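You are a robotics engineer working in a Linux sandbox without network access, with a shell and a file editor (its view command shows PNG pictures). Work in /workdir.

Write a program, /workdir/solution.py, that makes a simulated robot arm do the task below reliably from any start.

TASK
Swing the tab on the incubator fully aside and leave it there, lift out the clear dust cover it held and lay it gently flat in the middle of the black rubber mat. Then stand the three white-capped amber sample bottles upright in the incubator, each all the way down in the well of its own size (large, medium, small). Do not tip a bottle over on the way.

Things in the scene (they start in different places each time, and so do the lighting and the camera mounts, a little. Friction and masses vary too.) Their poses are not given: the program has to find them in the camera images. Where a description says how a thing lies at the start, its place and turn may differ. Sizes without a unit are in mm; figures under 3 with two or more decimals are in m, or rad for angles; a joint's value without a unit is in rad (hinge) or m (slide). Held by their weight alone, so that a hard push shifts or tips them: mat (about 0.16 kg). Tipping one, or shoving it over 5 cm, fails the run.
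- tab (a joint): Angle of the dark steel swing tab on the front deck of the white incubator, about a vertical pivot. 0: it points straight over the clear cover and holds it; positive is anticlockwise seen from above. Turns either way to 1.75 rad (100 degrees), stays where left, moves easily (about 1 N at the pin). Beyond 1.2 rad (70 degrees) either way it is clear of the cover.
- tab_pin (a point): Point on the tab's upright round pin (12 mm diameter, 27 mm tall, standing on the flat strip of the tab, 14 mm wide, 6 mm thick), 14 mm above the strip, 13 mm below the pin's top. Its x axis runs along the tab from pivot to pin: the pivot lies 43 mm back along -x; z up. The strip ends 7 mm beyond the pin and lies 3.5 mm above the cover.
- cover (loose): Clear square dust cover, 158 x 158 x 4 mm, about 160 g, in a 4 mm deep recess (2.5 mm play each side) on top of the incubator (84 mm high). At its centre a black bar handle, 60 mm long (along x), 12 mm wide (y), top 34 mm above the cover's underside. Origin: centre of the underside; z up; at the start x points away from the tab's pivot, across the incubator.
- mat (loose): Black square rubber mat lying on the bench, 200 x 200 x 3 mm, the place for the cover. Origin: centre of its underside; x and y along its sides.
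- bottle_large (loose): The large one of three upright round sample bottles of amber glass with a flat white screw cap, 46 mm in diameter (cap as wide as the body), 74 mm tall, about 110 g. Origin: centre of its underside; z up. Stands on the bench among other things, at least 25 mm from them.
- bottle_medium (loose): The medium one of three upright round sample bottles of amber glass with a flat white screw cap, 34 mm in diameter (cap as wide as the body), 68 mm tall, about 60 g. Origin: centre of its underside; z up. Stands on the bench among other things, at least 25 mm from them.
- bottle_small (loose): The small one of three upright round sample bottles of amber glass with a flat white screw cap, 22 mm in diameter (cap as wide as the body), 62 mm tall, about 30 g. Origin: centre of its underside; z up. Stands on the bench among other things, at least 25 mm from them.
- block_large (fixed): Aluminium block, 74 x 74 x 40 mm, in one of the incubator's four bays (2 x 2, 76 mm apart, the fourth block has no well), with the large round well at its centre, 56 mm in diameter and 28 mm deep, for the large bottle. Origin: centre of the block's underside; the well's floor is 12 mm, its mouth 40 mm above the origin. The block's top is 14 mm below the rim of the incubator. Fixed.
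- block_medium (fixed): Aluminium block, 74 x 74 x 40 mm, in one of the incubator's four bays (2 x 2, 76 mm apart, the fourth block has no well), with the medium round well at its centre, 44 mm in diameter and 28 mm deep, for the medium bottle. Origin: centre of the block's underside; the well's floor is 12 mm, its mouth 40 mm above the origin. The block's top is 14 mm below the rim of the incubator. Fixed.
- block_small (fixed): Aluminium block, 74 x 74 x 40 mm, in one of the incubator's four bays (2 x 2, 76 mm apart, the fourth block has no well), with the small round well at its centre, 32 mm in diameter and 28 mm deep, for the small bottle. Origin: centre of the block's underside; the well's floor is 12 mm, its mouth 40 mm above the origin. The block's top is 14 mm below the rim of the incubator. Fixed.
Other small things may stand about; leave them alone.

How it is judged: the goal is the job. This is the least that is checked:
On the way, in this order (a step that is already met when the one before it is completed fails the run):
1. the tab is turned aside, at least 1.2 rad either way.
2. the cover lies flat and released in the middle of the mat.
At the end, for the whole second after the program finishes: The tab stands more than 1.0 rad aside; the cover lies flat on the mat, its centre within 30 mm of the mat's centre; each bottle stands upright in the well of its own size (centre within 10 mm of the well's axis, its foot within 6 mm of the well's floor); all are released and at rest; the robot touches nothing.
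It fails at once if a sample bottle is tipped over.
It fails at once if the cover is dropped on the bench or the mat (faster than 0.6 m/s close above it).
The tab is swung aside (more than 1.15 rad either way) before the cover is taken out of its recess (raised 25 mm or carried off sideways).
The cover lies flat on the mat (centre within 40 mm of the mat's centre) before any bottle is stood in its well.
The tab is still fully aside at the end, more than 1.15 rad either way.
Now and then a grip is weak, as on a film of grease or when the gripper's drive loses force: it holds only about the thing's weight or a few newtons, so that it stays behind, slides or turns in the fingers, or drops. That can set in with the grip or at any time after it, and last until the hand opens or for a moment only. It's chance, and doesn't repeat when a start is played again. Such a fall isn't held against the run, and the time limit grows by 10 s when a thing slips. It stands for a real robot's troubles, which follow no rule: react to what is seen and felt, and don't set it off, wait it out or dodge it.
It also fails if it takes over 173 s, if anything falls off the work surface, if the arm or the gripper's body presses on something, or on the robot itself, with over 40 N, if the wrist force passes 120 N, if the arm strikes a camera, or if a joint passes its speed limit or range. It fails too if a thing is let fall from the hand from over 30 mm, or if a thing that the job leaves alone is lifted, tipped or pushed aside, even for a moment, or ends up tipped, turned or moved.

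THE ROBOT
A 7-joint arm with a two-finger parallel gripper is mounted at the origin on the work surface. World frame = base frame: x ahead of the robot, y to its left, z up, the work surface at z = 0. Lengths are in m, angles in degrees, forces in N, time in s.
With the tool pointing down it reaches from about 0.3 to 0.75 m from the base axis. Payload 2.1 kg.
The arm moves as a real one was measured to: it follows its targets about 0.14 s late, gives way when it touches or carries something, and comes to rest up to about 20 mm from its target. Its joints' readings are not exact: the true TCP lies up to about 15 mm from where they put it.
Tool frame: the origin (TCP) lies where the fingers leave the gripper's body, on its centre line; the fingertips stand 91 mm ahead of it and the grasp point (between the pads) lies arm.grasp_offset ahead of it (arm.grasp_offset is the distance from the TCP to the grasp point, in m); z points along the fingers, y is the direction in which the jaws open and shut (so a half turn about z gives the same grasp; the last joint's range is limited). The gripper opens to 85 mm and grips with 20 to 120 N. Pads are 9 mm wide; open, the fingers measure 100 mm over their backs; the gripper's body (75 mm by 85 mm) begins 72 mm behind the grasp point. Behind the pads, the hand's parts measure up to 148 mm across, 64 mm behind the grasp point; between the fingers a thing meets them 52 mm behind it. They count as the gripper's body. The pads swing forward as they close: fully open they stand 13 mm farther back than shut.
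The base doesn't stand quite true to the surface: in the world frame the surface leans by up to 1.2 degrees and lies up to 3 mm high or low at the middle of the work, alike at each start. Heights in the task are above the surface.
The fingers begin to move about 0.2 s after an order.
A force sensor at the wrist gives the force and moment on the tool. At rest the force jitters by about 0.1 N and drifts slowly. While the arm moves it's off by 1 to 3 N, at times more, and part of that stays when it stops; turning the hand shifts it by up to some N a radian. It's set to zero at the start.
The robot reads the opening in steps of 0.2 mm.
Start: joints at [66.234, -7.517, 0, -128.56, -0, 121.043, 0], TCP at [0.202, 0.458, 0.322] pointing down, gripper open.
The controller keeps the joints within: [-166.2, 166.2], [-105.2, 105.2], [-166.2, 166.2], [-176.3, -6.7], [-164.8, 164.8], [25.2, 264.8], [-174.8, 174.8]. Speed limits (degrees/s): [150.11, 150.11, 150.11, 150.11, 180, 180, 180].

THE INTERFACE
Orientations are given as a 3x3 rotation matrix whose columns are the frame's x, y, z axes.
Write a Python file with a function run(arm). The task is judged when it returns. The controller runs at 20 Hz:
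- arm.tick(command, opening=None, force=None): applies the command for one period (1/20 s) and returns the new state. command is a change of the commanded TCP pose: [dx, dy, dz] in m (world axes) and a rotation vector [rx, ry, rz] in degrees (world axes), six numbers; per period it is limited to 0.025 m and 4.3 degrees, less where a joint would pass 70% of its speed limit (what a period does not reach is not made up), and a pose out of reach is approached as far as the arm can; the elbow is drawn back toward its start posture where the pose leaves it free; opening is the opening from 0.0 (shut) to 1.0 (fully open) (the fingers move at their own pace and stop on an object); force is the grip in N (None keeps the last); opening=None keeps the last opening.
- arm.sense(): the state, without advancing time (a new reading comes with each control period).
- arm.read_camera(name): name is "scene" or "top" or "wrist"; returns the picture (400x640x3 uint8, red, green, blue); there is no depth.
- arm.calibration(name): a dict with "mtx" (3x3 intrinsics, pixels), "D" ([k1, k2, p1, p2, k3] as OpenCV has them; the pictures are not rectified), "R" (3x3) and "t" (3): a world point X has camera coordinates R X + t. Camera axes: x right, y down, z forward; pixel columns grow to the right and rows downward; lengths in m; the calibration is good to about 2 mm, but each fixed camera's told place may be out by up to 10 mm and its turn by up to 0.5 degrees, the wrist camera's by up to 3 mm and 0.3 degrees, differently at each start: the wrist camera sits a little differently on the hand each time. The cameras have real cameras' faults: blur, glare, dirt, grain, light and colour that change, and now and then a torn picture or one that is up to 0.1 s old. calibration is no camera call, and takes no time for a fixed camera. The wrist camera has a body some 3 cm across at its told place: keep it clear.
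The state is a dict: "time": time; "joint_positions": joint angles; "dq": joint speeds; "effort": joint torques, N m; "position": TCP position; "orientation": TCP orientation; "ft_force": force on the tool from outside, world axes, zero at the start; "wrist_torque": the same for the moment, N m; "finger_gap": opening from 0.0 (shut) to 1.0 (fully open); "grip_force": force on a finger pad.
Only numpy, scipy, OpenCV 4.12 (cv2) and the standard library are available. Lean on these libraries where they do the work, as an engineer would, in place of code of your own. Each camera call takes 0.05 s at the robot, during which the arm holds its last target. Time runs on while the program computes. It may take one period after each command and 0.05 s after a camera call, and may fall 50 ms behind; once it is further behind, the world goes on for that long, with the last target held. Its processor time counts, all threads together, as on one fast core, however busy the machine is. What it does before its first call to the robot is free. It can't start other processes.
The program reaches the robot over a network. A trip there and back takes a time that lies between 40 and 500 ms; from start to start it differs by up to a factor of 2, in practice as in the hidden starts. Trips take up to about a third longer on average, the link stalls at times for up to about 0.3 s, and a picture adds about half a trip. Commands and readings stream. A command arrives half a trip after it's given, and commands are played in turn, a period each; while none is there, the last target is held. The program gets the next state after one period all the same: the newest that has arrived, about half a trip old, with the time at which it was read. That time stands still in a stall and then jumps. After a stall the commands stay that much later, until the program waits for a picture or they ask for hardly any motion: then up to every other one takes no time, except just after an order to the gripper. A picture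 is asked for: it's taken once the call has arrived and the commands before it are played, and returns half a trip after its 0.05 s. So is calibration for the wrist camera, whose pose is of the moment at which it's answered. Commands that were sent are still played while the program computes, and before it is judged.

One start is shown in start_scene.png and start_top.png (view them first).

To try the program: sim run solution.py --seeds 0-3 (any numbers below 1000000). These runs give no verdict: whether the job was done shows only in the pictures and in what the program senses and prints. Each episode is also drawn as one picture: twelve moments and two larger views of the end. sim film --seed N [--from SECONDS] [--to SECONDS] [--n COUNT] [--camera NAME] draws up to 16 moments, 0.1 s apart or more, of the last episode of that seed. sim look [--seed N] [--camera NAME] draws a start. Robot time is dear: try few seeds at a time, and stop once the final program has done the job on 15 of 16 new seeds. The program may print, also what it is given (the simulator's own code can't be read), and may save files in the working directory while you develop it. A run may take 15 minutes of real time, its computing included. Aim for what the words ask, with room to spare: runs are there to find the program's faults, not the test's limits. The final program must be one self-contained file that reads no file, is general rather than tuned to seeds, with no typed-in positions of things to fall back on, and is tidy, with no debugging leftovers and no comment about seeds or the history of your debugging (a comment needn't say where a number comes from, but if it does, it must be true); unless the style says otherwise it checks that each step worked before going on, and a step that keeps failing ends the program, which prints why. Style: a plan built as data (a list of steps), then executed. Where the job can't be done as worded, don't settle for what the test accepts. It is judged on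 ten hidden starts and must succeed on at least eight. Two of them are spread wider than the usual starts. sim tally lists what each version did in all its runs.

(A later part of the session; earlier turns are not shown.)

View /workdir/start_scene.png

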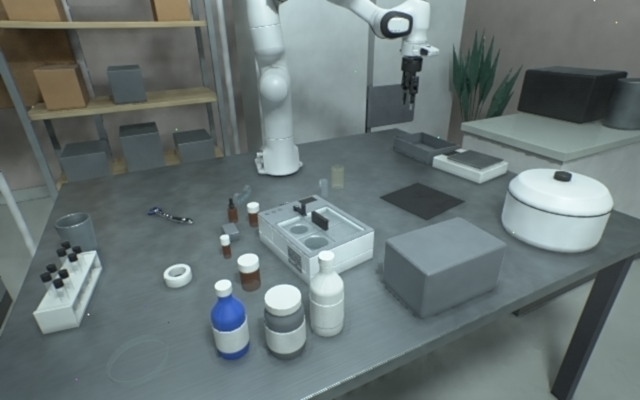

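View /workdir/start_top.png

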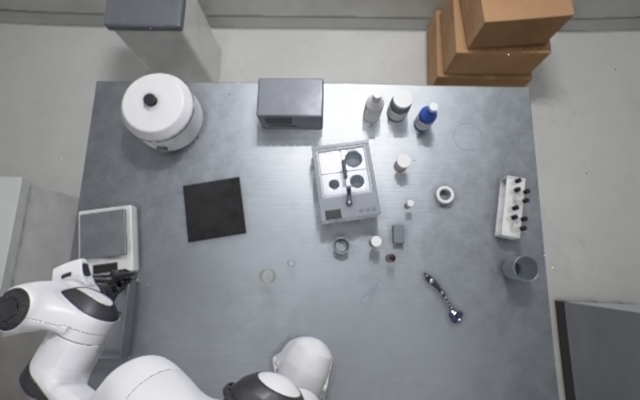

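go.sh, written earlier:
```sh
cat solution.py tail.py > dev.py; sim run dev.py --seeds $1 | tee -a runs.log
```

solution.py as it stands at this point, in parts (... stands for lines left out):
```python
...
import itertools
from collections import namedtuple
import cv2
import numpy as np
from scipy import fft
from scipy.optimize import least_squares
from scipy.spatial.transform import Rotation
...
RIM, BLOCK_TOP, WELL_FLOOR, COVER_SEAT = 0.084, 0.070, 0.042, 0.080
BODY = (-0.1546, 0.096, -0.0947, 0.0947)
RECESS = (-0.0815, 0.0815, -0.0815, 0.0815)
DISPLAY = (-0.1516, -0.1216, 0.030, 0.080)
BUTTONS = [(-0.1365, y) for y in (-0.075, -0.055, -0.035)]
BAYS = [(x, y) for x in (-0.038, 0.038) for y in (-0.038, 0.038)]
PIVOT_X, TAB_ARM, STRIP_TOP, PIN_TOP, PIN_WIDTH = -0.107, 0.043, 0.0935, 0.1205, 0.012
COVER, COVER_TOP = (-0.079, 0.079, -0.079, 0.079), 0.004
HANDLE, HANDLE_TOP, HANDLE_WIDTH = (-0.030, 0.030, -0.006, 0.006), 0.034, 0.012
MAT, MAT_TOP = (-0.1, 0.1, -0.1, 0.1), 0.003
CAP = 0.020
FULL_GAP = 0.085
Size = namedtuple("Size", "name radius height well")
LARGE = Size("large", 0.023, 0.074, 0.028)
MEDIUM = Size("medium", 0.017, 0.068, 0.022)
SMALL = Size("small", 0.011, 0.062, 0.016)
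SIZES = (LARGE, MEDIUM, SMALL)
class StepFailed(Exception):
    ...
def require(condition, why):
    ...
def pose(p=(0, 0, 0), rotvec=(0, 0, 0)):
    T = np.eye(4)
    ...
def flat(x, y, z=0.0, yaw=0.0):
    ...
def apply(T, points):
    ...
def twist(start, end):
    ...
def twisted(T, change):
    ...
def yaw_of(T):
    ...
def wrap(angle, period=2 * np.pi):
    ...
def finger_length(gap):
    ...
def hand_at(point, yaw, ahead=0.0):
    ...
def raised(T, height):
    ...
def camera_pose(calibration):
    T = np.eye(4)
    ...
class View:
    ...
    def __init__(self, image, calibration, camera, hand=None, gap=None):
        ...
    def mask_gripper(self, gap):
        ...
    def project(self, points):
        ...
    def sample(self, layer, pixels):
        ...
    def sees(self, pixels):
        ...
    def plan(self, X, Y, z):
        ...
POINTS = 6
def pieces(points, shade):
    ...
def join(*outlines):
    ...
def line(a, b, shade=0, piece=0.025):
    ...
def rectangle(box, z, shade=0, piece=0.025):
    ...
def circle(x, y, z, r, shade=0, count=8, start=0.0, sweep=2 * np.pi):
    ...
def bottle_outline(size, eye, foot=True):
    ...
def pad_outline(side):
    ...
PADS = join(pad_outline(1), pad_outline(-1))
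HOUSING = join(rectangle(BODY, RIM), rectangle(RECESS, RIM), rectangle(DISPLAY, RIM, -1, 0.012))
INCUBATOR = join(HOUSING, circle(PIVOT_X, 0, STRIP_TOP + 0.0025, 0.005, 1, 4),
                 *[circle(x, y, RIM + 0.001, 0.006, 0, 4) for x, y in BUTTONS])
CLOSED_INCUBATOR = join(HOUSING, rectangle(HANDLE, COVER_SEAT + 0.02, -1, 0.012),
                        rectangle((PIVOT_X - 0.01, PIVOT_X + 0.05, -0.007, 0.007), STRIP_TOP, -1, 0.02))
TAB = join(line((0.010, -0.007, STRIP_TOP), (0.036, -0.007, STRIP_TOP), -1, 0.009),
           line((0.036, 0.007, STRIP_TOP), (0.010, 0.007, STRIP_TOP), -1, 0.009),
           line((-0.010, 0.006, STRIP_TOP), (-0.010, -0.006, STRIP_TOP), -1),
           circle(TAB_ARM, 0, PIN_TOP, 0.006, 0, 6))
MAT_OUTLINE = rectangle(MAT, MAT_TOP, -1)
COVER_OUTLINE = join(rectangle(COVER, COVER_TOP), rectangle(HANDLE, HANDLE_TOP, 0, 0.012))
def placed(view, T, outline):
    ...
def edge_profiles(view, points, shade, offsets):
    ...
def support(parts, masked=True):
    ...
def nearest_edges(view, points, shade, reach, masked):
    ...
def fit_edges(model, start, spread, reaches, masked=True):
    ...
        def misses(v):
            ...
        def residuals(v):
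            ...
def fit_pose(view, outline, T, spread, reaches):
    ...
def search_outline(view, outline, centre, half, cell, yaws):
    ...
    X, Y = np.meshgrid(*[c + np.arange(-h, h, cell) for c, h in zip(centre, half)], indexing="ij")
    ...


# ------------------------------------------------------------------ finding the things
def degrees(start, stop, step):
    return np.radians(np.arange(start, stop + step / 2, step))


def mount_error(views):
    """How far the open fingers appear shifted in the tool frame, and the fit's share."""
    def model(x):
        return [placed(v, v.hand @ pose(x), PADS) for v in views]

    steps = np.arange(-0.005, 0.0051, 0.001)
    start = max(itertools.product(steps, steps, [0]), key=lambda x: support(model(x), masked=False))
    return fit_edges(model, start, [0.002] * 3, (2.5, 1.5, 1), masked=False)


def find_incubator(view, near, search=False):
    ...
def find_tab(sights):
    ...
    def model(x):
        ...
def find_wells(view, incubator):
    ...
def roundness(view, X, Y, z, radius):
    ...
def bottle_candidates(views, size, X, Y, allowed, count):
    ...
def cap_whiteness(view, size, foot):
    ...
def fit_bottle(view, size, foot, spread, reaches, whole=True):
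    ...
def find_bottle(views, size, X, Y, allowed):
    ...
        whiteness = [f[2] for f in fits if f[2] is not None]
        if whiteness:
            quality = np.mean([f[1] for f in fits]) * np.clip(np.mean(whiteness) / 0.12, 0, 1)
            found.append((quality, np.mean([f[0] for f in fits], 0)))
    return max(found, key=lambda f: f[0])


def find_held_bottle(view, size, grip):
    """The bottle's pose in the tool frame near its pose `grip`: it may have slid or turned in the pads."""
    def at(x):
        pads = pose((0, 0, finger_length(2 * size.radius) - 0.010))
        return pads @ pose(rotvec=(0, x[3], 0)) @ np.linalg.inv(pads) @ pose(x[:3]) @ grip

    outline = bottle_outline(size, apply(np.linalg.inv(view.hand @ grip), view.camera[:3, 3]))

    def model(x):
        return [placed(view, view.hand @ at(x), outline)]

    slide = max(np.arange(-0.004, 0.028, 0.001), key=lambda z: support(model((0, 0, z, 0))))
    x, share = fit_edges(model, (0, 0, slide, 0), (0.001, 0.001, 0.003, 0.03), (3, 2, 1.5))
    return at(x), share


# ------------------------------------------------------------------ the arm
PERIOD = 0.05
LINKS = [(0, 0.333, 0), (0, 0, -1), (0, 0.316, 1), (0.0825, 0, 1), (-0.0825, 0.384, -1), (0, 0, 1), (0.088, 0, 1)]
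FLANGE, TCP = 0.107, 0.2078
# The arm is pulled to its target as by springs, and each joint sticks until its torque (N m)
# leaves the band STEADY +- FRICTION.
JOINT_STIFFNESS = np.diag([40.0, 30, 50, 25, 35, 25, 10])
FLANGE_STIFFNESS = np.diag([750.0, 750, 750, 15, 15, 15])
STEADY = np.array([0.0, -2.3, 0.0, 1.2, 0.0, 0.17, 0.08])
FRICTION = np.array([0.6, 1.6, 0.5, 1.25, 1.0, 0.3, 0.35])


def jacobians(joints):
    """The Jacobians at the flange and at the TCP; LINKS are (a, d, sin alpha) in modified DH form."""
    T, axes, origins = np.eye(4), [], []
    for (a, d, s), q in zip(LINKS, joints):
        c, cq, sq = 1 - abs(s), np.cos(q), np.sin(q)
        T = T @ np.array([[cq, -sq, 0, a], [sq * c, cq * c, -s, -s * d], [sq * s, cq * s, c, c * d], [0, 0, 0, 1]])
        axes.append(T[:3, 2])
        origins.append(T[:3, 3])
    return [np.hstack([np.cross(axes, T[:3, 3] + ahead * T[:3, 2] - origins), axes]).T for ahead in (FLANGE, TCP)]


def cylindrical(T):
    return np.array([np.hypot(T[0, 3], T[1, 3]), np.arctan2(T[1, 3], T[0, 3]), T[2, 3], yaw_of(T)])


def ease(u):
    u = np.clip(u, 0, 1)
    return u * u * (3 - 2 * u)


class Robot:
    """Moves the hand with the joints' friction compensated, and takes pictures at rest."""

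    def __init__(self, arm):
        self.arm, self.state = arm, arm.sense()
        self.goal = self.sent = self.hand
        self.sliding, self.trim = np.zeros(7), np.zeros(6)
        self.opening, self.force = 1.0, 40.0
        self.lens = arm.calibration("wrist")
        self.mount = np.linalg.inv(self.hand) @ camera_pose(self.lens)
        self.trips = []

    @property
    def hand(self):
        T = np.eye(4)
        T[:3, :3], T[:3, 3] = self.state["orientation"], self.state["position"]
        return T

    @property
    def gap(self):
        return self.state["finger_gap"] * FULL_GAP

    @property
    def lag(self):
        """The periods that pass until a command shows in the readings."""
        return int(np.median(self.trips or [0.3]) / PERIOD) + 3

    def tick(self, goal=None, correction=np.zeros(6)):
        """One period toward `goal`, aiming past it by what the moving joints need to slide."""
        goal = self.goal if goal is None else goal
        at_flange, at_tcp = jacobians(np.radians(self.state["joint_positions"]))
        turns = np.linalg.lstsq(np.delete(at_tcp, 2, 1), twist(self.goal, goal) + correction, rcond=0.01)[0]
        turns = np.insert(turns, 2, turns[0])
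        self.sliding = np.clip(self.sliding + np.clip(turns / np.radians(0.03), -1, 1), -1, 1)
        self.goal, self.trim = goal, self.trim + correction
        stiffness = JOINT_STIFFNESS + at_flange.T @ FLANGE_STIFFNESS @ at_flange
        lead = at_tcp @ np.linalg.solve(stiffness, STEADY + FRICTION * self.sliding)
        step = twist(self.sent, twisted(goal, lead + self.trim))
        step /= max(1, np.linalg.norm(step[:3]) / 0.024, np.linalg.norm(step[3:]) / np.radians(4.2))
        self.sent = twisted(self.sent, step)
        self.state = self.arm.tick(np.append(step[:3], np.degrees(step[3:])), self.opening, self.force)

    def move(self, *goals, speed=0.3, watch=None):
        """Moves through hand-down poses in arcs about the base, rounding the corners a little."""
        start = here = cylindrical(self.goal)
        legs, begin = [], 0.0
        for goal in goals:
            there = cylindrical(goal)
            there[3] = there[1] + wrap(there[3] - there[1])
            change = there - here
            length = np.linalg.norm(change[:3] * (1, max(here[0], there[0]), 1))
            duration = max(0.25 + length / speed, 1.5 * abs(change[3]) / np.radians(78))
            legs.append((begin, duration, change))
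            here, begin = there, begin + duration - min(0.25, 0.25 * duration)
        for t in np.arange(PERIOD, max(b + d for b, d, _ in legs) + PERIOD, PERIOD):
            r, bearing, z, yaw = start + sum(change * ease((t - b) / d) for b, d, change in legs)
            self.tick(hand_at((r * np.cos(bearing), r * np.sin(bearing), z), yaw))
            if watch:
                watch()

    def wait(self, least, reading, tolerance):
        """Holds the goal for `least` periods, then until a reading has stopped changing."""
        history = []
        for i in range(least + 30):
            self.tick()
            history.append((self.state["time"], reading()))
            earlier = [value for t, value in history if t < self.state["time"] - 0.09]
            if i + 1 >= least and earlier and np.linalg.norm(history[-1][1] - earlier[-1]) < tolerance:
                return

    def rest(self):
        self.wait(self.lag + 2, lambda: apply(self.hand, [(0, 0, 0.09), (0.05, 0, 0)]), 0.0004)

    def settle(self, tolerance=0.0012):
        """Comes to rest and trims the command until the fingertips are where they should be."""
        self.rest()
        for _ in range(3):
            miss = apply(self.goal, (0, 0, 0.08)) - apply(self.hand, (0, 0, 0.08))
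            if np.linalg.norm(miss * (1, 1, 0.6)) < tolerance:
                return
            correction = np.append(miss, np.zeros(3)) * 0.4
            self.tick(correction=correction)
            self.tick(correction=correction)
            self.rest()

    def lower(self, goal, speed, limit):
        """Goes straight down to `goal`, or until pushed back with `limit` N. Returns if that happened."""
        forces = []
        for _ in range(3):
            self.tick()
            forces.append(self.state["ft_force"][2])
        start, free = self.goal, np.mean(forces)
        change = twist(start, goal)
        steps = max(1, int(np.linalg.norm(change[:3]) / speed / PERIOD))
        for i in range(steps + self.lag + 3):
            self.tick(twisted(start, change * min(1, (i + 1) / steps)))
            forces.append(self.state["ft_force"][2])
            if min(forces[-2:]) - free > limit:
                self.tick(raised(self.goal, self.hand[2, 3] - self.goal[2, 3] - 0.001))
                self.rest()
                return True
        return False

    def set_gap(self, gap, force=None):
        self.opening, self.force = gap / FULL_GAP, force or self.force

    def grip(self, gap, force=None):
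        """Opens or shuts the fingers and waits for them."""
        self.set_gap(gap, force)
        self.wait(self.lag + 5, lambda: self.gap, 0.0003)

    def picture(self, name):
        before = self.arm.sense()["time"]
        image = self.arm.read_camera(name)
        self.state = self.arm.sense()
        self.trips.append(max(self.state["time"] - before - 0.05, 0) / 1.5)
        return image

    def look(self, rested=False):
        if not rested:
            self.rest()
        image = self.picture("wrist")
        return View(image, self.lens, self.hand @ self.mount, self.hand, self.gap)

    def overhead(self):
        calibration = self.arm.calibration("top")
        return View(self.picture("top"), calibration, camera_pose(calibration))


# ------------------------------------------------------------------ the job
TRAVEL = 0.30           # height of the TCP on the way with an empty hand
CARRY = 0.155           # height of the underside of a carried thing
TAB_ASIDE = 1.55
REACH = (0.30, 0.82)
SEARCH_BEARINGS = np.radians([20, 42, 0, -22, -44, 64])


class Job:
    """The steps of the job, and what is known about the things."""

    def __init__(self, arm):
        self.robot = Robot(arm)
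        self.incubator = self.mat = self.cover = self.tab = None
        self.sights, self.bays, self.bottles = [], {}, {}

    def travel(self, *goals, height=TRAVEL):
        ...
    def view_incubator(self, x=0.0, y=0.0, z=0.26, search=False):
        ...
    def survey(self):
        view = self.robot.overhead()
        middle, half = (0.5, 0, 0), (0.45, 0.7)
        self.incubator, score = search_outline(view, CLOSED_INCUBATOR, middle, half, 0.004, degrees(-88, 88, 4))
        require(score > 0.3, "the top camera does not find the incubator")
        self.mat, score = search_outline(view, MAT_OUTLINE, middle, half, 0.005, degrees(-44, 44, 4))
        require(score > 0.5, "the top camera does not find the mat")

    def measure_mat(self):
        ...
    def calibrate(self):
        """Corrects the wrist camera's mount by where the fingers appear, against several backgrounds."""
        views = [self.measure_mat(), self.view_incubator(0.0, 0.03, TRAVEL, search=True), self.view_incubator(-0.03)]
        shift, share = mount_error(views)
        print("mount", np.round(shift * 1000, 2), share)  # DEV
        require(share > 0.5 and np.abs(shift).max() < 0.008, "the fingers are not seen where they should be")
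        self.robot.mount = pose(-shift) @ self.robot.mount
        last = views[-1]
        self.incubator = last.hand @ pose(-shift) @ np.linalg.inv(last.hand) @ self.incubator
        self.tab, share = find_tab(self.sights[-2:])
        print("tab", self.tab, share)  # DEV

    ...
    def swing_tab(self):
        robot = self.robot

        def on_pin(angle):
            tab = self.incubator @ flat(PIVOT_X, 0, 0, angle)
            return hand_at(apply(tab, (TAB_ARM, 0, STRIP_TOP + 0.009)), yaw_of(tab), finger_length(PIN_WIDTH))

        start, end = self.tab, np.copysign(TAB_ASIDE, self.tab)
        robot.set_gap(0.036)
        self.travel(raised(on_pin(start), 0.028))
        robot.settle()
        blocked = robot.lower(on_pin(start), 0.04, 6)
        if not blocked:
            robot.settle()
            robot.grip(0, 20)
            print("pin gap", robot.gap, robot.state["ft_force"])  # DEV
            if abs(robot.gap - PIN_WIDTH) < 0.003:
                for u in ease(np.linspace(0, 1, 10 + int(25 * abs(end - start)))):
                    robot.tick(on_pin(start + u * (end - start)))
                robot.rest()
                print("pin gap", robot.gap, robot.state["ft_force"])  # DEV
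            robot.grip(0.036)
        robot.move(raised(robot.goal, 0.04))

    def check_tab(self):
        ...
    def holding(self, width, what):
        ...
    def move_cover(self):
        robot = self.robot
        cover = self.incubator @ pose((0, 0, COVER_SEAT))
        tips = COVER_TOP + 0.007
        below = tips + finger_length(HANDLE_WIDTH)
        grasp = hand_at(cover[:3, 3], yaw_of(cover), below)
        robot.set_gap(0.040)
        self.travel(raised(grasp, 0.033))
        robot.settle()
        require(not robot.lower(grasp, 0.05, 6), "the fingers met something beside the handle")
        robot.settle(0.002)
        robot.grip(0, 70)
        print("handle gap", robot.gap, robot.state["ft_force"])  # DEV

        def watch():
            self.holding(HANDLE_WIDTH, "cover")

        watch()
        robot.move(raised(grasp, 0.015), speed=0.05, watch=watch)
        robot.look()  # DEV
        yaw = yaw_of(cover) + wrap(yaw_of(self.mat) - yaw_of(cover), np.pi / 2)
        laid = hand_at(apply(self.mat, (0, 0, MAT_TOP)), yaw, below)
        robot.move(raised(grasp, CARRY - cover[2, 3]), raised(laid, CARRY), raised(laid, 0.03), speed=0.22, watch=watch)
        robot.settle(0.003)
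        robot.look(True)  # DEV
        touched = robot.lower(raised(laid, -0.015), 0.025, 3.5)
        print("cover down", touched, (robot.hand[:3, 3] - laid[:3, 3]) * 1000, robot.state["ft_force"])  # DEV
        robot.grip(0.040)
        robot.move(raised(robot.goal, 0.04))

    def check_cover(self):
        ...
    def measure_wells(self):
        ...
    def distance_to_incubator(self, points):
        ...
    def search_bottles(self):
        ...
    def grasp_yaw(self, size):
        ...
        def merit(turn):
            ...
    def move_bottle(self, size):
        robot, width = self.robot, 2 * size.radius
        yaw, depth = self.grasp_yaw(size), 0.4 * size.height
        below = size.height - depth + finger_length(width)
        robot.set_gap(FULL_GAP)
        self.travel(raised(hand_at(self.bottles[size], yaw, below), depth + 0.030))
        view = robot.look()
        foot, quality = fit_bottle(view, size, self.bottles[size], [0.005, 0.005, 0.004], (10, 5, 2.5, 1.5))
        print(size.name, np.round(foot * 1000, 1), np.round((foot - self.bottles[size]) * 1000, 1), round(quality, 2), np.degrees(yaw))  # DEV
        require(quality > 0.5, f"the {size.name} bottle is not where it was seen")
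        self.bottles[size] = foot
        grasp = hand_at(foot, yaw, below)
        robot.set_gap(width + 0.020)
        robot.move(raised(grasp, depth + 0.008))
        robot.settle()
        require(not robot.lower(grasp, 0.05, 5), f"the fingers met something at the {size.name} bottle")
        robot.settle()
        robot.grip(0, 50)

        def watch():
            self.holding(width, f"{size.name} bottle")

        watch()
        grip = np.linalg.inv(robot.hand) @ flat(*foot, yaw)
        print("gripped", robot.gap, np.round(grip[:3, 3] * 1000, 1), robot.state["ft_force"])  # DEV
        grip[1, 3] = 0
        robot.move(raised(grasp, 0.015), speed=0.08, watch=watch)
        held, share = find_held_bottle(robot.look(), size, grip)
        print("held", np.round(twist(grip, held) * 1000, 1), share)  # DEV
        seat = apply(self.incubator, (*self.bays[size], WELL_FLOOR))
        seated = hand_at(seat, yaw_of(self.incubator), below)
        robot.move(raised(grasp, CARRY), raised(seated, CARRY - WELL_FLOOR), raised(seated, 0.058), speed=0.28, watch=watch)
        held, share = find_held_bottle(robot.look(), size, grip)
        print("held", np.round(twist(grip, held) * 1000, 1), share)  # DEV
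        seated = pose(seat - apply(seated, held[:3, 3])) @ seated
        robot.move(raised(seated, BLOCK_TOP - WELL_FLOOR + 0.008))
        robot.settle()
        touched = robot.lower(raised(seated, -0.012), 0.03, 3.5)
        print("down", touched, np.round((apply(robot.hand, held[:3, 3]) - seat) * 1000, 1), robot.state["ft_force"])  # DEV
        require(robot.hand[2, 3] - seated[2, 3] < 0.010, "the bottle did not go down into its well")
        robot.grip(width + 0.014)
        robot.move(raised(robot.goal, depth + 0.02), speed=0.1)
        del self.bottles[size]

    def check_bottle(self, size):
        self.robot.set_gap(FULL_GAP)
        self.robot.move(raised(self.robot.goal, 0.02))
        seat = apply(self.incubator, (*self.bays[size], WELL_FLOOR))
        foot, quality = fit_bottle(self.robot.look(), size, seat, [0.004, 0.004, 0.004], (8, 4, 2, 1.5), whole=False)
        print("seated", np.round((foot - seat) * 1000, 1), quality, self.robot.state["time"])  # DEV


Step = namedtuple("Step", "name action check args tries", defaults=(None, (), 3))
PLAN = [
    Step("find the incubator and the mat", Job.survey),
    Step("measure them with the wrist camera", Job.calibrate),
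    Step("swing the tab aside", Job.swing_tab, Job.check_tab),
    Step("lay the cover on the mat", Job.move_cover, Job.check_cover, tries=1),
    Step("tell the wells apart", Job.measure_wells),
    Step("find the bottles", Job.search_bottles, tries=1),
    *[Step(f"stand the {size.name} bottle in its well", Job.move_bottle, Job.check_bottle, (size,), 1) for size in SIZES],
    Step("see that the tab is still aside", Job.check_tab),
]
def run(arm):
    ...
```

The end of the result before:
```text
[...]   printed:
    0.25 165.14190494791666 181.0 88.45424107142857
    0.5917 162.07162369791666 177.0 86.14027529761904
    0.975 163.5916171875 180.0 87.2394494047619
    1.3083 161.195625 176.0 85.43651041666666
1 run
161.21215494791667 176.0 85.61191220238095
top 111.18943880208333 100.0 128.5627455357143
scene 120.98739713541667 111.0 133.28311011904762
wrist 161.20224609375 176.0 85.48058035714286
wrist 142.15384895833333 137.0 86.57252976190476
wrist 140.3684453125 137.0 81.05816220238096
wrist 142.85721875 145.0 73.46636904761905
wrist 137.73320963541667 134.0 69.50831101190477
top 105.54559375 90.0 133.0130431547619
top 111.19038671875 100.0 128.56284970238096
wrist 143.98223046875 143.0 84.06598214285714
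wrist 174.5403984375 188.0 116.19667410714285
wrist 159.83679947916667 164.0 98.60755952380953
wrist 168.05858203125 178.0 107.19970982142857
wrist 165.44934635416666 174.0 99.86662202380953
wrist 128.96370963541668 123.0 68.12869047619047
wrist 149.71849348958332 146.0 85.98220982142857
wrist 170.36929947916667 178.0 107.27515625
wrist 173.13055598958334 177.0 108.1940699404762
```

```bash
cd /workdir; cat > t8.py <<'E'
import sys,pickle; from solution import *
np.set_printoptions(precision=2,suppress=True,linewidth=170)
pics,log=pickle.load(open(sys.argv[1],'rb'))
class A:
    i=0
    def sense(s): return log[0][0]
    def calibration(s,n): return pics[1][6]
    def tick(s,*a): s.i+=1; return log[s.i-1][0]
r=Robot(A()); S=[]; tr0=np.zeros(6)
for s,g,o,tr in log:
    r.tick(g,tr-tr0); tr0=tr; S.append(r.sent)
Q=np.array([l[0]['joint_positions'] for l in log])
res=[[[],[]] for _ in range(7)]
for i in range(20,len(log)-3):
    s=log[i][0]
    if np.abs(twist(S[i-12],S[i-4])).max()>1e-5 or s['grip_force']>1: continue
    T=np.eye(4);T[:3,:3]=s['orientation'];T[:3,3]=s['position']
    Jf,Jt=jacobians(np.radians(Q[i])); d=np.insert(np.linalg.solve(np.delete(Jt,2,1),twist(T,S[i-6])),2,0)
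    tau=(JOINT_STIFFNESS+Jf.T@FLANGE_STIFFNESS@Jf)@d
    v=Q[i]-Q[i-2]
    if np.abs(v[[1,3,5]]).max()>0.1: continue
    for j in range(7):
        if abs(v[j])>0.012: res[j][int(v[j]>0)].append((tau[j],np.hypot(*s['position'][:2])))
for j in range(7):
    for k in (0,1):
        a=np.array(res[j][k])
        if len(a)>2: print(j+1,'-+'[k],len(a),np.percentile(a[:,0],[10,50,90]),np.polyfit(a[:,1]-0.6,a[:,0],1))
E
python t8.py r/227081766.pkl
```

```text
1 + 10 [0.54 0.58 0.59] [0.77 0.6 ]
3 - 10 [0.5 0.6 0.6] [1.59 0.63]
4 - 3 [-0.54 -0.39 -0.39] [-670.94  -52.07]
5 + 17 [0.79 0.82 0.85] [-0.51  0.84]
7 - 9 [-0.31 -0.29 -0.27] [ 0.54 -0.26]
```

```bash
cd /workdir; cat >> t8.py <<'E'
print()
res=[[[],[]] for _ in range(7)]; last=-99
for i in range(20,len(log)-3):
    s=log[i][0]
    if np.abs(twist(S[i-9],S[i])).max()>2e-4 or s['grip_force']>1 or np.abs(Q[i]-Q[i-2])[[1,3,5]].max()>0.03 or i-last<10: continue
    last=i
    T=np.eye(4);T[:3,:3]=s['orientation'];T[:3,3]=s['position']
    Jf,Jt=jacobians(np.radians(Q[i])); d=np.insert(np.linalg.solve(np.delete(Jt,2,1),twist(T,S[i-3])),2,0)
    tau=(JOINT_STIFFNESS+Jf.T@FLANGE_STIFFNESS@Jf)@d
    for j in range(7):
        v=Q[i,j]-Q[i-14:i,j]; k=np.nonzero(abs(v)>0.04)[0]
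        if len(k): res[j][int(v[k[-1]]>0)].append((tau[j],np.hypot(*s['position'][:2])))
for j in range(7):
    for k in (0,1):
        a=np.array(res[j][k])
        if len(a)>2: print(j+1,'-+'[k],len(a),np.percentile(a[:,0],[10,50,90]),np.polyfit(a[:,1]-0.6,a[:,0],1))
E
python t8.py r/227081766.pkl
```

```text
1 + 10 [0.54 0.58 0.59] [0.77 0.6 ]
3 - 10 [0.5 0.6 0.6] [1.59 0.63]
4 - 3 [-0.54 -0.39 -0.39] [-670.94  -52.07]
5 + 17 [0.79 0.82 0.85] [-0.51  0.84]
7 - 9 [-0.31 -0.29 -0.27] [ 0.54 -0.26]

1 - 27 [-0.94 -0.65  0.1 ] [-0.05 -0.47]
2 - 7 [-4.82 -4.47 -3.99] [-2.42 -4.26]
2 + 16 [-1.4  -0.32  0.06] [-2.17 -0.62]
3 + 29 [-0.81 -0.58  0.19] [ 0.44 -0.37]
4 - 13 [-0.75  0.04  1.88] [6.76 0.15]
4 + 15 [1.96 2.09 2.39] [1.19 2.28]
5 - 10 [-0.97 -0.65 -0.55] [ 2.04 -0.76]
5 + 5 [0.81 0.85 0.89] [-0.44  0.86]
6 - 7 [-0.29 -0.25 -0.14] [-0.14 -0.22]
6 + 15 [0.43 0.51 0.62] [0.25 0.52]
7 - 7 [-0.35 -0.3  -0.17] [ 1.13 -0.21]
7 + 8 [0.17 0.41 0.44] [-0.13  0.33]
```

```bash
cd /workdir; python - <<'E'
s=open('solution.py').read()
def between(a,b,new):
    global s
    i=s.index(a); j=s.index(b,i); s=s[:i]+new+s[j:]
between('def find_held_bottle','# ------------------------------------------------------------------ the arm','''def bottle_slide(view, size, grip):
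    """How far a bottle gripped at `grip` (tool frame) has slid down between the pads."""
    outline = bottle_outline(size, apply(np.linalg.inv(view.hand @ grip), view.camera[:3, 3]), foot=False)

    def match(slide):
        return max(support([placed(view, view.hand @ pose((x, 0, slide)) @ grip, outline)]) for x in (-0.001, 0, 0.001))

    slides = np.arange(-0.004, 0.027, 0.001)
    matches = np.array([match(slide) for slide in slides])
    print("slide", np.round(matches[::2], 2))  # DEV
    return slides[np.argmax(matches - 0.05 * (slides > 0.004))]


''')
between('# The arm is pulled','def jacobians','''# The arm is pulled to its target as by springs, and a joint sticks until its torque (N m) leaves
# the band STEADY +- FRICTION. This is made up for in joints 2, 4 and 6, which set reach and height.
JOINT_STIFFNESS = np.diag([40.0, 30, 50, 25, 35, 25, 10])
FLANGE_STIFFNESS = np.diag([750.0, 750, 750, 15, 15, 15])
STEADY = np.array([0.0, -2.4, 0.0, 1.1, 0.0, 0.15, 0.0])
FRICTION = np.array([0.0, 1.8, 0.0, 1.15, 0.0, 0.35, 0.0])
PADS_AHEAD = np.array([0.0, 0.0, 0.08])


''')
between('def cylindrical','def ease','''def joint_turns(jacobian, change):
    """The joint turns that give a small change of pose, with the elbow's joint 3 held."""
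    return np.insert(np.linalg.lstsq(np.delete(jacobian, 2, 1), change, rcond=0.01)[0], 2, 0.0)


def cylindrical(T):
    return np.array([np.hypot(T[0, 3], T[1, 3]), np.arctan2(T[1, 3], T[0, 3]), T[2, 3], yaw_of(T)])


''')
between('class Robot:','    def overhead','''class Robot:
    """Moves the hand with the joints' friction made up for, and takes pictures at rest."""

    def __init__(self, arm):
        self.arm, self.state = arm, arm.sense()
        self.goal = self.sent = self.hand
        self.sliding, self.trim = np.zeros(7), np.zeros(6)
        self.opening, self.force = 1.0, 40.0
        self.lens = arm.calibration("wrist")
        self.mount = np.linalg.inv(self.hand) @ camera_pose(self.lens)
        self.trips, self.last_order = [0.25], -1.0

    @property
    def hand(self):
        T = np.eye(4)
        T[:3, :3], T[:3, 3] = self.state["orientation"], self.state["position"]
        return T

    @property
    def gap(self):
        return self.state["finger_gap"] * FULL_GAP

    @property
    def time(self):
        return self.state["time"]

    @property
    def caught_up(self):
        """Whether the readings have had time to show the last motion ordered."""
        return self.time > self.last_order + np.median(self.trips) + 0.3

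    def slide_joints(self, turns):
        self.sliding = np.clip(self.sliding + np.clip(turns / np.radians(0.03), -1, 1), -1, 1)

    def tick(self, goal=None):
        """One period toward `goal`, aiming past it by what the moving joints need to slide."""
        at_flange, at_tcp = jacobians(np.radians(self.state["joint_positions"]))
        if goal is not None:
            self.slide_joints(joint_turns(at_tcp, twist(self.goal, goal)))
            self.goal, self.last_order = goal, self.time
        stiffness = JOINT_STIFFNESS + at_flange.T @ FLANGE_STIFFNESS @ at_flange
        lead = at_tcp @ np.linalg.solve(stiffness, STEADY + FRICTION * self.sliding)
        step = twist(self.sent, twisted(self.goal, lead + self.trim))
        step /= max(1, np.linalg.norm(step[:3]) / 0.024, np.linalg.norm(step[3:]) / np.radians(4.2))
        self.sent = twisted(self.sent, step)
        self.state = self.arm.tick(np.append(step[:3], np.degrees(step[3:])), self.opening, self.force)

    def move(self, *goals, speed=0.3, watch=None):
        """Moves through hand-down poses in arcs about the base, rounding the corners a little."""
        start = here = cylindrical(self.goal)
        legs, begin = [], 0.0
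        for goal in goals:
            there = cylindrical(goal)
            there[3] = there[1] + wrap(there[3] - there[1])
            change = there - here
            length = np.linalg.norm(change[:3] * (1, max(here[0], there[0]), 1))
            duration = max(0.25 + length / speed, 1.5 * abs(change[3]) / np.radians(78))
            legs.append((begin, duration, change))
            here, begin = there, begin + duration - min(0.25, 0.25 * duration)
        for t in np.arange(PERIOD, max(b + d for b, d, _ in legs) + PERIOD, PERIOD):
            r, bearing, z, yaw = start + sum(change * ease((t - b) / d) for b, d, change in legs)
            goal = hand_at((r * np.cos(bearing), r * np.sin(bearing), z), yaw)
            self.trim = self.trim * np.exp(-np.linalg.norm((goal - self.goal)[:2, 3]) / 0.05)
            self.tick(goal)
            if watch:
                watch()

    def wait(self, ready, reading, tolerance):
        """Holds the goal until ready() and a reading has stopped changing, for 2.5 s at most."""
        history = [(self.time, reading())]
        while self.time < history[0][0] + 2.5:
            self.tick()
            history.append((self.time, reading()))
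            earlier = [value for t, value in history if t < self.time - 0.09]
            if ready() and earlier and np.linalg.norm(history[-1][1] - earlier[-1]) < tolerance:
                return

    def rest(self):
        self.wait(lambda: self.caught_up, lambda: apply(self.hand, [PADS_AHEAD, (0.05, 0, 0)]), 0.0005)

    def settle(self, tolerance):
        """Comes to rest with the pads within `tolerance` of their goal sideways, if it can.

        The slight tilt that friction leaves in the wrist is accepted, and the joints are told which
        way they still have to go. If that is not enough, what is missing is added to the command.
        """
        self.rest()
        extra = np.zeros(6)
        for attempt in range(4):
            miss = apply(self.goal, PADS_AHEAD) - apply(self.hand, PADS_AHEAD)
            if np.linalg.norm(miss * (1, 1, 0.5)) < tolerance:
                return
            tilt = twist(self.goal, self.hand)[3:]
            lean = np.append(np.cross(self.goal[:3, :3] @ PADS_AHEAD, tilt), tilt)
            jacobian = jacobians(np.radians(self.state["joint_positions"]))[1]
            turns = joint_turns(jacobian, np.append(miss, np.zeros(3)))
            if attempt:
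                extra += 0.8 * jacobian @ (turns * ((FRICTION == 0) | (self.sliding * np.sign(turns) > 0.9)))
            self.slide_joints(turns)
            self.trim, self.last_order = lean + extra, self.time
            self.rest()

    def lower(self, goal, speed, limit):
        """Goes straight down to `goal`, or until pushed back with `limit` N. Returns if that happened."""
        start, change = self.goal, twist(self.goal, goal)
        steps = max(1, int(np.linalg.norm(change[:3]) / speed / PERIOD))
        forces = []
        for i in itertools.count(1):
            self.tick(twisted(start, change * i / steps) if i <= steps else None)
            forces.append(self.state["ft_force"][2])
            if i > 4 and min(forces[-2:]) - np.mean(forces[:4]) > limit:
                self.tick(raised(self.goal, self.hand[2, 3] - self.goal[2, 3] - 0.001))
                self.rest()
                return True
            if i > steps and self.caught_up:
                return False

    def set_gap(self, gap, force=None):
        self.opening, self.force = gap / FULL_GAP, force or self.force

    def grip(self, gap, force=None):
        """Opens or shuts the fingers and waits until they have moved and stopped."""
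        before = self.gap
        self.set_gap(gap, force)
        self.wait(lambda: abs(self.gap - before) > 0.003 or abs(self.gap - gap) < 0.002, lambda: self.gap, 0.0005)

    def picture(self, name):
        before = self.arm.sense()["time"]
        image = self.arm.read_camera(name)
        self.state = self.arm.sense()
        self.trips.append(max(self.time - before - 0.05, 0) / 1.5)
        return image

    def look(self, rested=False):
        if not rested:
            self.rest()
        image = self.picture("wrist")
        return View(image, self.lens, self.hand @ self.mount, self.hand, self.gap)

''')
s=s.replace('''        view = self.robot.overhead()
''','''        self.backdrops = [self.robot.look(rested=True)]
        view = self.robot.overhead()
''')
s=s.replace('mount_error(views)\n        print','mount_error(self.backdrops + views)\n        print')
s=s.replace('''        robot.settle()
        blocked = robot.lower(on_pin(start), 0.04, 6)
        if not blocked:
            robot.settle()''','''        robot.settle(0.003)
        blocked = robot.lower(on_pin(start), 0.05, 6)
        if not blocked:
            robot.settle(0.0018)''')
s=s.replace('''        robot.settle()
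        require(not robot.lower(grasp, 0.05, 6), "the fingers met something beside the handle")
        robot.settle(0.002)''','''        robot.settle(0.004)
        require(not robot.lower(grasp, 0.05, 6), "the fingers met something beside the handle")
        robot.settle(0.0025)''')
between('        robot.move(raised(grasp, depth + 0.008))','    def check_bottle','''        robot.move(raised(grasp, depth + 0.008))
        robot.settle(0.003)
        require(not robot.lower(grasp, 0.05, 5), f"the fingers met something at the {size.name} bottle")
        robot.settle(0.0015)
        robot.grip(0, 50)

        def watch():
            self.holding(width, f"{size.name} bottle")

        watch()
        grip = np.linalg.inv(robot.hand) @ flat(*foot, yaw)
        print("gripped", robot.gap, np.round(grip[:3, 3] * 1000, 1), robot.state["ft_force"])  # DEV
        grip[1, 3] = 0
        robot.move(raised(grasp, 0.015), speed=0.08, watch=watch)
        slide = bottle_slide(robot.look(), size, grip)
        print("slide", slide)  # DEV
        seat = apply(self.incubator, (*self.bays[size], WELL_FLOOR))
        seated = hand_at(seat, yaw_of(self.incubator)) @ pose(-grip[:3, 3])
        robot.move(raised(grasp, CARRY), raised(seated, CARRY - WELL_FLOOR), raised(seated, 0.058), speed=0.28, watch=watch)
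        slide = bottle_slide(robot.look(), size, grip)
        print("slide", slide)  # DEV
        robot.move(raised(seated, BLOCK_TOP - WELL_FLOOR + 0.008 + max(slide, 0)))
        robot.settle(0.0015)
        touched = robot.lower(raised(seated, -0.012), 0.03, 3.0)
        print("down", touched, np.round((apply(robot.hand, grip[:3, 3]) - seat) * 1000, 1), robot.state["ft_force"])  # DEV
        require(robot.hand[2, 3] - seated[2, 3] - slide < 0.010, "the bottle did not go down into its well")
        robot.grip(width + 0.014)
        robot.move(raised(robot.goal, depth + 0.02), speed=0.1)
        del self.bottles[size]

''')
s=s.replace('require(quality > 0.5, f"the {size.name} bottle is not where','require(quality > 0.35, f"the {size.name} bottle is not where')
open('solution.py','w').write(s)
E
bash go.sh 102,1,2
```

```text
seed 102: ran (104.5 s, 1.47 s of it while the program computed)
  peaks (forces smoothed over 0.04 s; joint_speed as a share of its limit): {'wrist_N': 9.72, 'joint_speed': 0.4}
  printed:
       0.6 s  done: find the incubator and the mat
    mat [438.3 423.6  -9.9] [435. 425.   0.] 1.0
    inc [627.9  34.6   0.5] [-0.55 -0.97 -4.96] 0.85
    inc [627.4  33.8   0.9] [-0.73 -0.99 -4.87] 0.89
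    mount [-1.94  0.9   0.24] 0.859375
    tab -0.17919787078075916 0.6153846153846154
       8.4 s  done: measure them with the wrist camera
    pin gap 0.010600117096018736 [-0.77 -0.39  1.41]
    pin gap 0.010600117096018736 [-0.03 -1.48 -1.04]
    inc [629.2  34.3   0.6] [-0.59 -0.73 -4.97] 0.84
    tab -1.4774903240225248 0.5384615384615384
      19.5 s  done: swing the tab aside
    handle gap 0.009116100702576114 [0.47 0.77 2.02]
    cover down True [-1.05 -1.52  0.96] [-0.91 -1.64  3.25]
    cover 0.534908 0.9411764705882353 [-1.2  -1.1   6.84]
      35.0 s  done: lay the cover on the mat
    inc [629.4  35.4   0.7] [-0.44 -0.78 -4.88] 0.84
    wells {'large': (-0.038, -0.038), 'medium': (0.038, -0.038), 'small': (-0.038, 0.038)} 0.8375202075228937
      38.5 s  done: tell the wells apart
    bottles {'large': (np.float64(0.71), array([ 402., -329.,   -1.])), 'medium': (np.float64(0.78), array([ 660., -265.,   -4.])), 'small': (np.float64(0.64), array([ 438., -385.,   -8.]))}
      43.4 s  done: find the bottles
    large [ 402.6 -329.1    0.4] [0.8 0.1 1.7] 0.65 -4.876989852600426
    gripped 0.04409648711943794 [ -2.9  -0.5 133.5] [-0.22 -0.16 -0.47]
    slide [0.36 0.36 0.35 0.22 0.14 0.11 0.13 0.16 0.17 0.16 0.17 0.17 0.2  0.29 0.3  0.32]
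    slide -0.001
    slide [0.35 0.35 0.35 0.26 0.14 0.12 0.19 0.21 0.21 0.21 0.21 0.21 0.21 0.22 0.22 0.28]
    slide -0.001
    down True [ 1.2 -1.5 -4.4] [-0.66  0.49  3.41]
    seated [ 2.7 -2.6 -4.2] 0.8373995508009462 63.0333
      63.0 s  done: stand the large bottle in its well
    medium [ 656.2 -264.2   -1.3] [-4.   0.7  2.3] 0.56 -4.876989852600426
    gripped 0.03201235362997658 [ -2.2   0.4 131.7] [-0.16  0.03 -0.8 ]
    slide [0.22 0.25 0.21 0.2  0.15 0.11 0.12 0.14 0.15 0.14 0.15 0.15 0.14 0.12 0.1  0.2 ]
    slide -0.002
    slide [0.26 0.27 0.24 0.21 0.17 0.12 0.19 0.2  0.21 0.2  0.21 0.21 0.19 0.12 0.1  0.21]
    slide -0.002
    down False [ 0.1 -0.9 -9.2] [-0.6   0.32  1.03]
    seated [ 0.4 -1.7 -5.1] 0.6703347180430432 80.7583
      80.8 s  done: stand the medium bottle in its well
    small [ 441.6 -381.9   -5.9] [3.5 2.6 1.7] 0.6 -4.876989852600426
    gripped 0.01886820843091335 [ -2.1   1.  128. ] [-0.47  0.44 -0.13]
    slide [0.05 0.05 0.05 0.1  0.08 0.08 0.08 0.07 0.07 0.06 0.15 0.13 0.14 0.14 0.13 0.12]
    slide 0.001
    slide [0.1  0.1  0.1  0.1  0.13 0.15 0.09 0.08 0.03 0.02 0.21 0.2  0.2  0.2  0.19 0.13]
    slide 0.016
    down True [ 0.2 -2.1 -6.9] [-1.01  0.07  2.95]
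    seated [-4.6  0.5  1.5] 0.7661369698571633 101.4833
     101.5 s  done: stand the small bottle in its well
    inc [629.8  34.7   1.1] [-0.5  -0.89 -4.85] 0.81
    tab -1.487080699335405 0.7692307692307693
     103.0 s  done: see that the tab is still aside
    saved r/227588772.pkl
seed 1: ran (115.49 s, 1.48 s of it while the program computed)
  peaks (forces smoothed over 0.04 s; joint_speed as a share of its limit): {'wrist_N': 9.14, 'joint_speed': 0.4}
  printed:
       0.8 s  done: find the incubator and the mat
    mat [406.3 405.1  -7.3] [385. 410.   0.] 1.0
    inc [601.1 127.9   0.4] [-0.93 -0.03  9.99] 0.89
    inc [601.3 127.2   1.4] [-0.79 -0.3  10.07] 0.83
    mount [ 0.18  2.66 -3.37] 0.96875
    tab 0.030302342086226196 0.8846153846153846
       7.5 s  done: measure them with the wrist camera
    pin gap 0.010600117096018736 [-1.12 -0.32  1.61]
    pin gap 0.010600117096018736 [-0.53  2.13 -0.79]
    inc [601.2 129.3  -1.6] [-1.34 -0.56 10.28] 0.85
    tab 1.5386418140966627 0.6153846153846154
      19.0 s  done: swing the tab aside
    handle gap 0.009116100702576114 [-1.18  0.17  2.45]
    cover down True [-0.65 -1.86 -1.94] [-2.46 -1.75  3.25]
    cover 0.676007 1.0 [-1.02 -1.7   3.26]
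      34.7 s  done: lay the cover on the mat
    inc [600.1 129.9  -3.2] [-0.99  0.24 10.24] 0.84
    wells {'large': (0.038, -0.038), 'medium': (-0.038, 0.038), 'small': (-0.038, -0.038)} 0.8662257732963621
      38.0 s  done: tell the wells apart
    bottles {'large': (np.float64(0.73), array([ 573., -437.,    3.])), 'medium': (np.float64(0.7), array([ 353., -364.,   -3.])), 'small': (np.float64(0.71), array([ 455., -398.,   -6.]))}
      43.8 s  done: find the bottles
    large [ 570.2 -433.4    4.5] [-3.   3.9  1.9] 0.59 10.235026171784975
    gripped 0.04409648711943794 [ -2.2  -0.7 133.9] [-0.92 -0.16 -0.69]
    slide [0.39 0.4  0.37 0.33 0.21 0.1  0.18 0.22 0.22 0.25 0.24 0.24 0.24 0.23 0.19 0.21]
    slide -0.003
    slide [0.47 0.46 0.47 0.43 0.27 0.13 0.19 0.23 0.23 0.26 0.28 0.27 0.28 0.27 0.27 0.3 ]
    slide -0.001
    down True [ 1.3 -1.5 -3.8] [-1.09 -0.02  1.95]
    seated [ 1.5 -1.6 -0. ] 0.8671041043471855 66.2667
      66.3 s  done: stand the large bottle in its well
    medium [ 355.7 -361.8   -3.2] [ 2.4  2.5 -0.6] 0.58 10.235026171784975
    gripped 0.03201235362997658 [ -0.3  -0.5 130.8] [-1.1   0.16 -0.49]
    slide [0.25 0.25 0.25 0.23 0.22 0.2  0.12 0.15 0.24 0.25 0.21 0.21 0.21 0.21 0.22 0.12]
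    slide -0.001
    slide [0.28 0.28 0.28 0.28 0.26 0.22 0.12 0.21 0.27 0.28 0.28 0.28 0.29 0.28 0.28 0.21]
    slide -0.004
    down True [ 1.2 -1.9 -7. ] [-1.37 -0.2   3.49]
    seated [ 0.3 -1.9 -4.5] 0.8716780019224959 87.5417
      87.5 s  done: stand the medium bottle in its well
    small [ 457.7 -393.6   -3.8] [2.5 4.4 2.5] 0.58 10.235026171784975
    gripped 0.0192922131147541 [ -2.    1.5 127. ] [-0.88  0.09  0.97]
    slide [0.1  0.1  0.1  0.1  0.1  0.11 0.12 0.1  0.11 0.08 0.1  0.12 0.21 0.21 0.18 0.19]
    slide 0.019
    slide [0.11 0.11 0.11 0.11 0.12 0.14 0.16 0.1  0.12 0.1  0.14 0.15 0.25 0.26 0.23 0.24]
    slide 0.019
    down True [ 0.3 -1.6 -3.9] [-2.18  0.12  3.19]
    seated [ 3.4 -1.2 -4.8] 0.8313870823933038 109.9417
     109.9 s  done: stand the small bottle in its well
    inc [600.3 129.2  -3.1] [-1.22  0.14 10.26] 0.83
    tab 0.9278698217469844 0.46153846153846156
     111.6 s  try 1 failed: see that the tab is still aside: the tab stands at 0.93 rad
    inc [600.4 129.2  -3.1] [-1.44  0.17 10.41] 0.8
    tab 1.0654729592328858 0.23076923076923078
     112.8 s  try 2 failed: see that the tab is still aside: the tab stands at 1.07 rad
    inc [600.4 129.4  -3. ] [-1.41  0.19 10.45] 0.83
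    tab 1.0636143811936143 0.38461538461538464
     114.0 s  try 3 failed: see that the tab is still aside: the tab stands at 1.06 rad
    Stopped: could not see that the tab is still aside.
    saved r/227627003.pkl
seed 2: ran (107.18 s, 1.26 s of it while the program computed)
  peaks (forces smoothed over 0.04 s; joint_speed as a share of its limit): {'wrist_N': 8.13, 'joint_speed': 0.42}
  printed:
       0.8 s  done: find the incubator and the mat
    mat [475.2 427.7  -7.6] [475. 420.   0.] 1.0
    inc [594.9  95.3   0.2] [-0.96 -0.49 -9.5 ] 0.84
    inc [595.3  94.1   1.4] [-0.58 -0.89 -9.61] 0.87
    mount [ 1.33  0.11 -2.66] 0.90625
    tab -0.015328913136002471 0.6538461538461539
       8.0 s  done: measure them with the wrist camera
    pin gap 0.010600117096018736 [-0.87 -0.64  1.03]
    pin gap 0.010600117096018736 [-0.73 -1.03 -1.1 ]
    inc [594.   93.9  -1.5] [-0.89 -0.75 -9.55] 0.85
    tab -1.5007159336534375 1.0
      19.6 s  done: swing the tab aside
    handle gap 0.009116100702576114 [-0.61 -0.07  2.18]
    cover down True [-0.87 -1.75 -0.73] [-2.19 -2.35  3.41]
    cover 0.56623477 0.9705882352941176 [-1.09 -1.46  4.1 ]
      35.7 s  done: lay the cover on the mat
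    inc [593.4  95.2  -3.1] [-0.65 -0.23 -9.41] 0.84
    wells {'large': (0.038, -0.038), 'medium': (-0.038, 0.038), 'small': (-0.038, -0.038)} 0.8473081970382714
      39.0 s  done: tell the wells apart
    bottles {'large': (np.float64(0.74), array([ 634., -226.,   -0.])), 'medium': (np.float64(0.76), array([ 368., -292.,   -5.])), 'small': (np.float64(0.73), array([ 567., -445.,   -3.]))}
      44.2 s  done: find the bottles
    large [ 631.3 -225.5    1.6] [-3.   0.2  2. ] 0.59 -9.407369660880292
    gripped 0.04430848946135831 [ -1.1   0.9 132.5] [-0.22 -0.37 -0.9 ]
    slide [0.47 0.46 0.46 0.38 0.23 0.13 0.14 0.2  0.21 0.21 0.21 0.21 0.22 0.19 0.12 0.08]
    slide -0.001
    slide [0.49 0.48 0.48 0.37 0.22 0.14 0.15 0.2  0.22 0.22 0.22 0.22 0.23 0.2  0.17 0.16]
    slide -0.001
    down True [ 1.5 -0.8 -2.4] [-1.12 -0.19  3.36]
    seated [ 2.4 -1.5 -0.5] 0.8627265887278963 63.35
      63.4 s  done: stand the large bottle in its well
    medium [ 371.  -291.6   -4.9] [3.1 0.1 0.4] 0.6 -9.407369660880292
    gripped 0.03201235362997658 [ -0.2  -0.4 131. ] [-0.45 -0.05 -0.44]
    slide [0.27 0.27 0.27 0.27 0.25 0.19 0.13 0.13 0.2  0.23 0.23 0.23 0.23 0.22 0.2  0.13]
    slide -0.001
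    slide [0.29 0.29 0.29 0.29 0.28 0.21 0.11 0.14 0.21 0.24 0.24 0.24 0.24 0.24 0.22 0.13]
    slide -0.001
    down True [ 1.1 -1.6 -6.8] [-0.75 -0.37  3.05]
    seated [ 0.7 -0.9 -4.5] 0.884640990198091 83.325
      83.3 s  done: stand the medium bottle in its well
    small [ 564.8 -439.5   -1.5] [-1.9  5.6  1.9] 0.61 -9.407369660880292
    gripped 0.019928220140515224 [ -0.7   1.9 126.1] [-0.22 -0.21  0.71]
    slide [0.1  0.1  0.1  0.08 0.04 0.04 0.05 0.05 0.09 0.12 0.11 0.11 0.11 0.11 0.1  0.1 ]
    slide -0.003
    slide [0.11 0.1  0.1  0.1  0.06 0.05 0.02 0.03 0.09 0.12 0.12 0.11 0.12 0.11 0.1  0.15]
    slide -0.003
    down True [-0.1  0.5 -3.2] [-2.23 -0.06  2.8 ]
    seated [ 3.6 -2.1 -6.1] 0.8077619149084967 104.125
     104.1 s  done: stand the small bottle in its well
    inc [593.4  94.3  -2.8] [-0.85 -0.24 -9.43] 0.83
    tab -1.5099255604267376 0.9230769230769231
     105.8 s  done: see that the tab is still aside
    saved r/227610810.pkl
seed 1 drawn, picture: /workdir/pics/film_10_1.png
seed 2 drawn, picture: /workdir/pics/film_10_2.png
seed 102 drawn, picture: /workdir/pics/film_10_102.png
3 run
```

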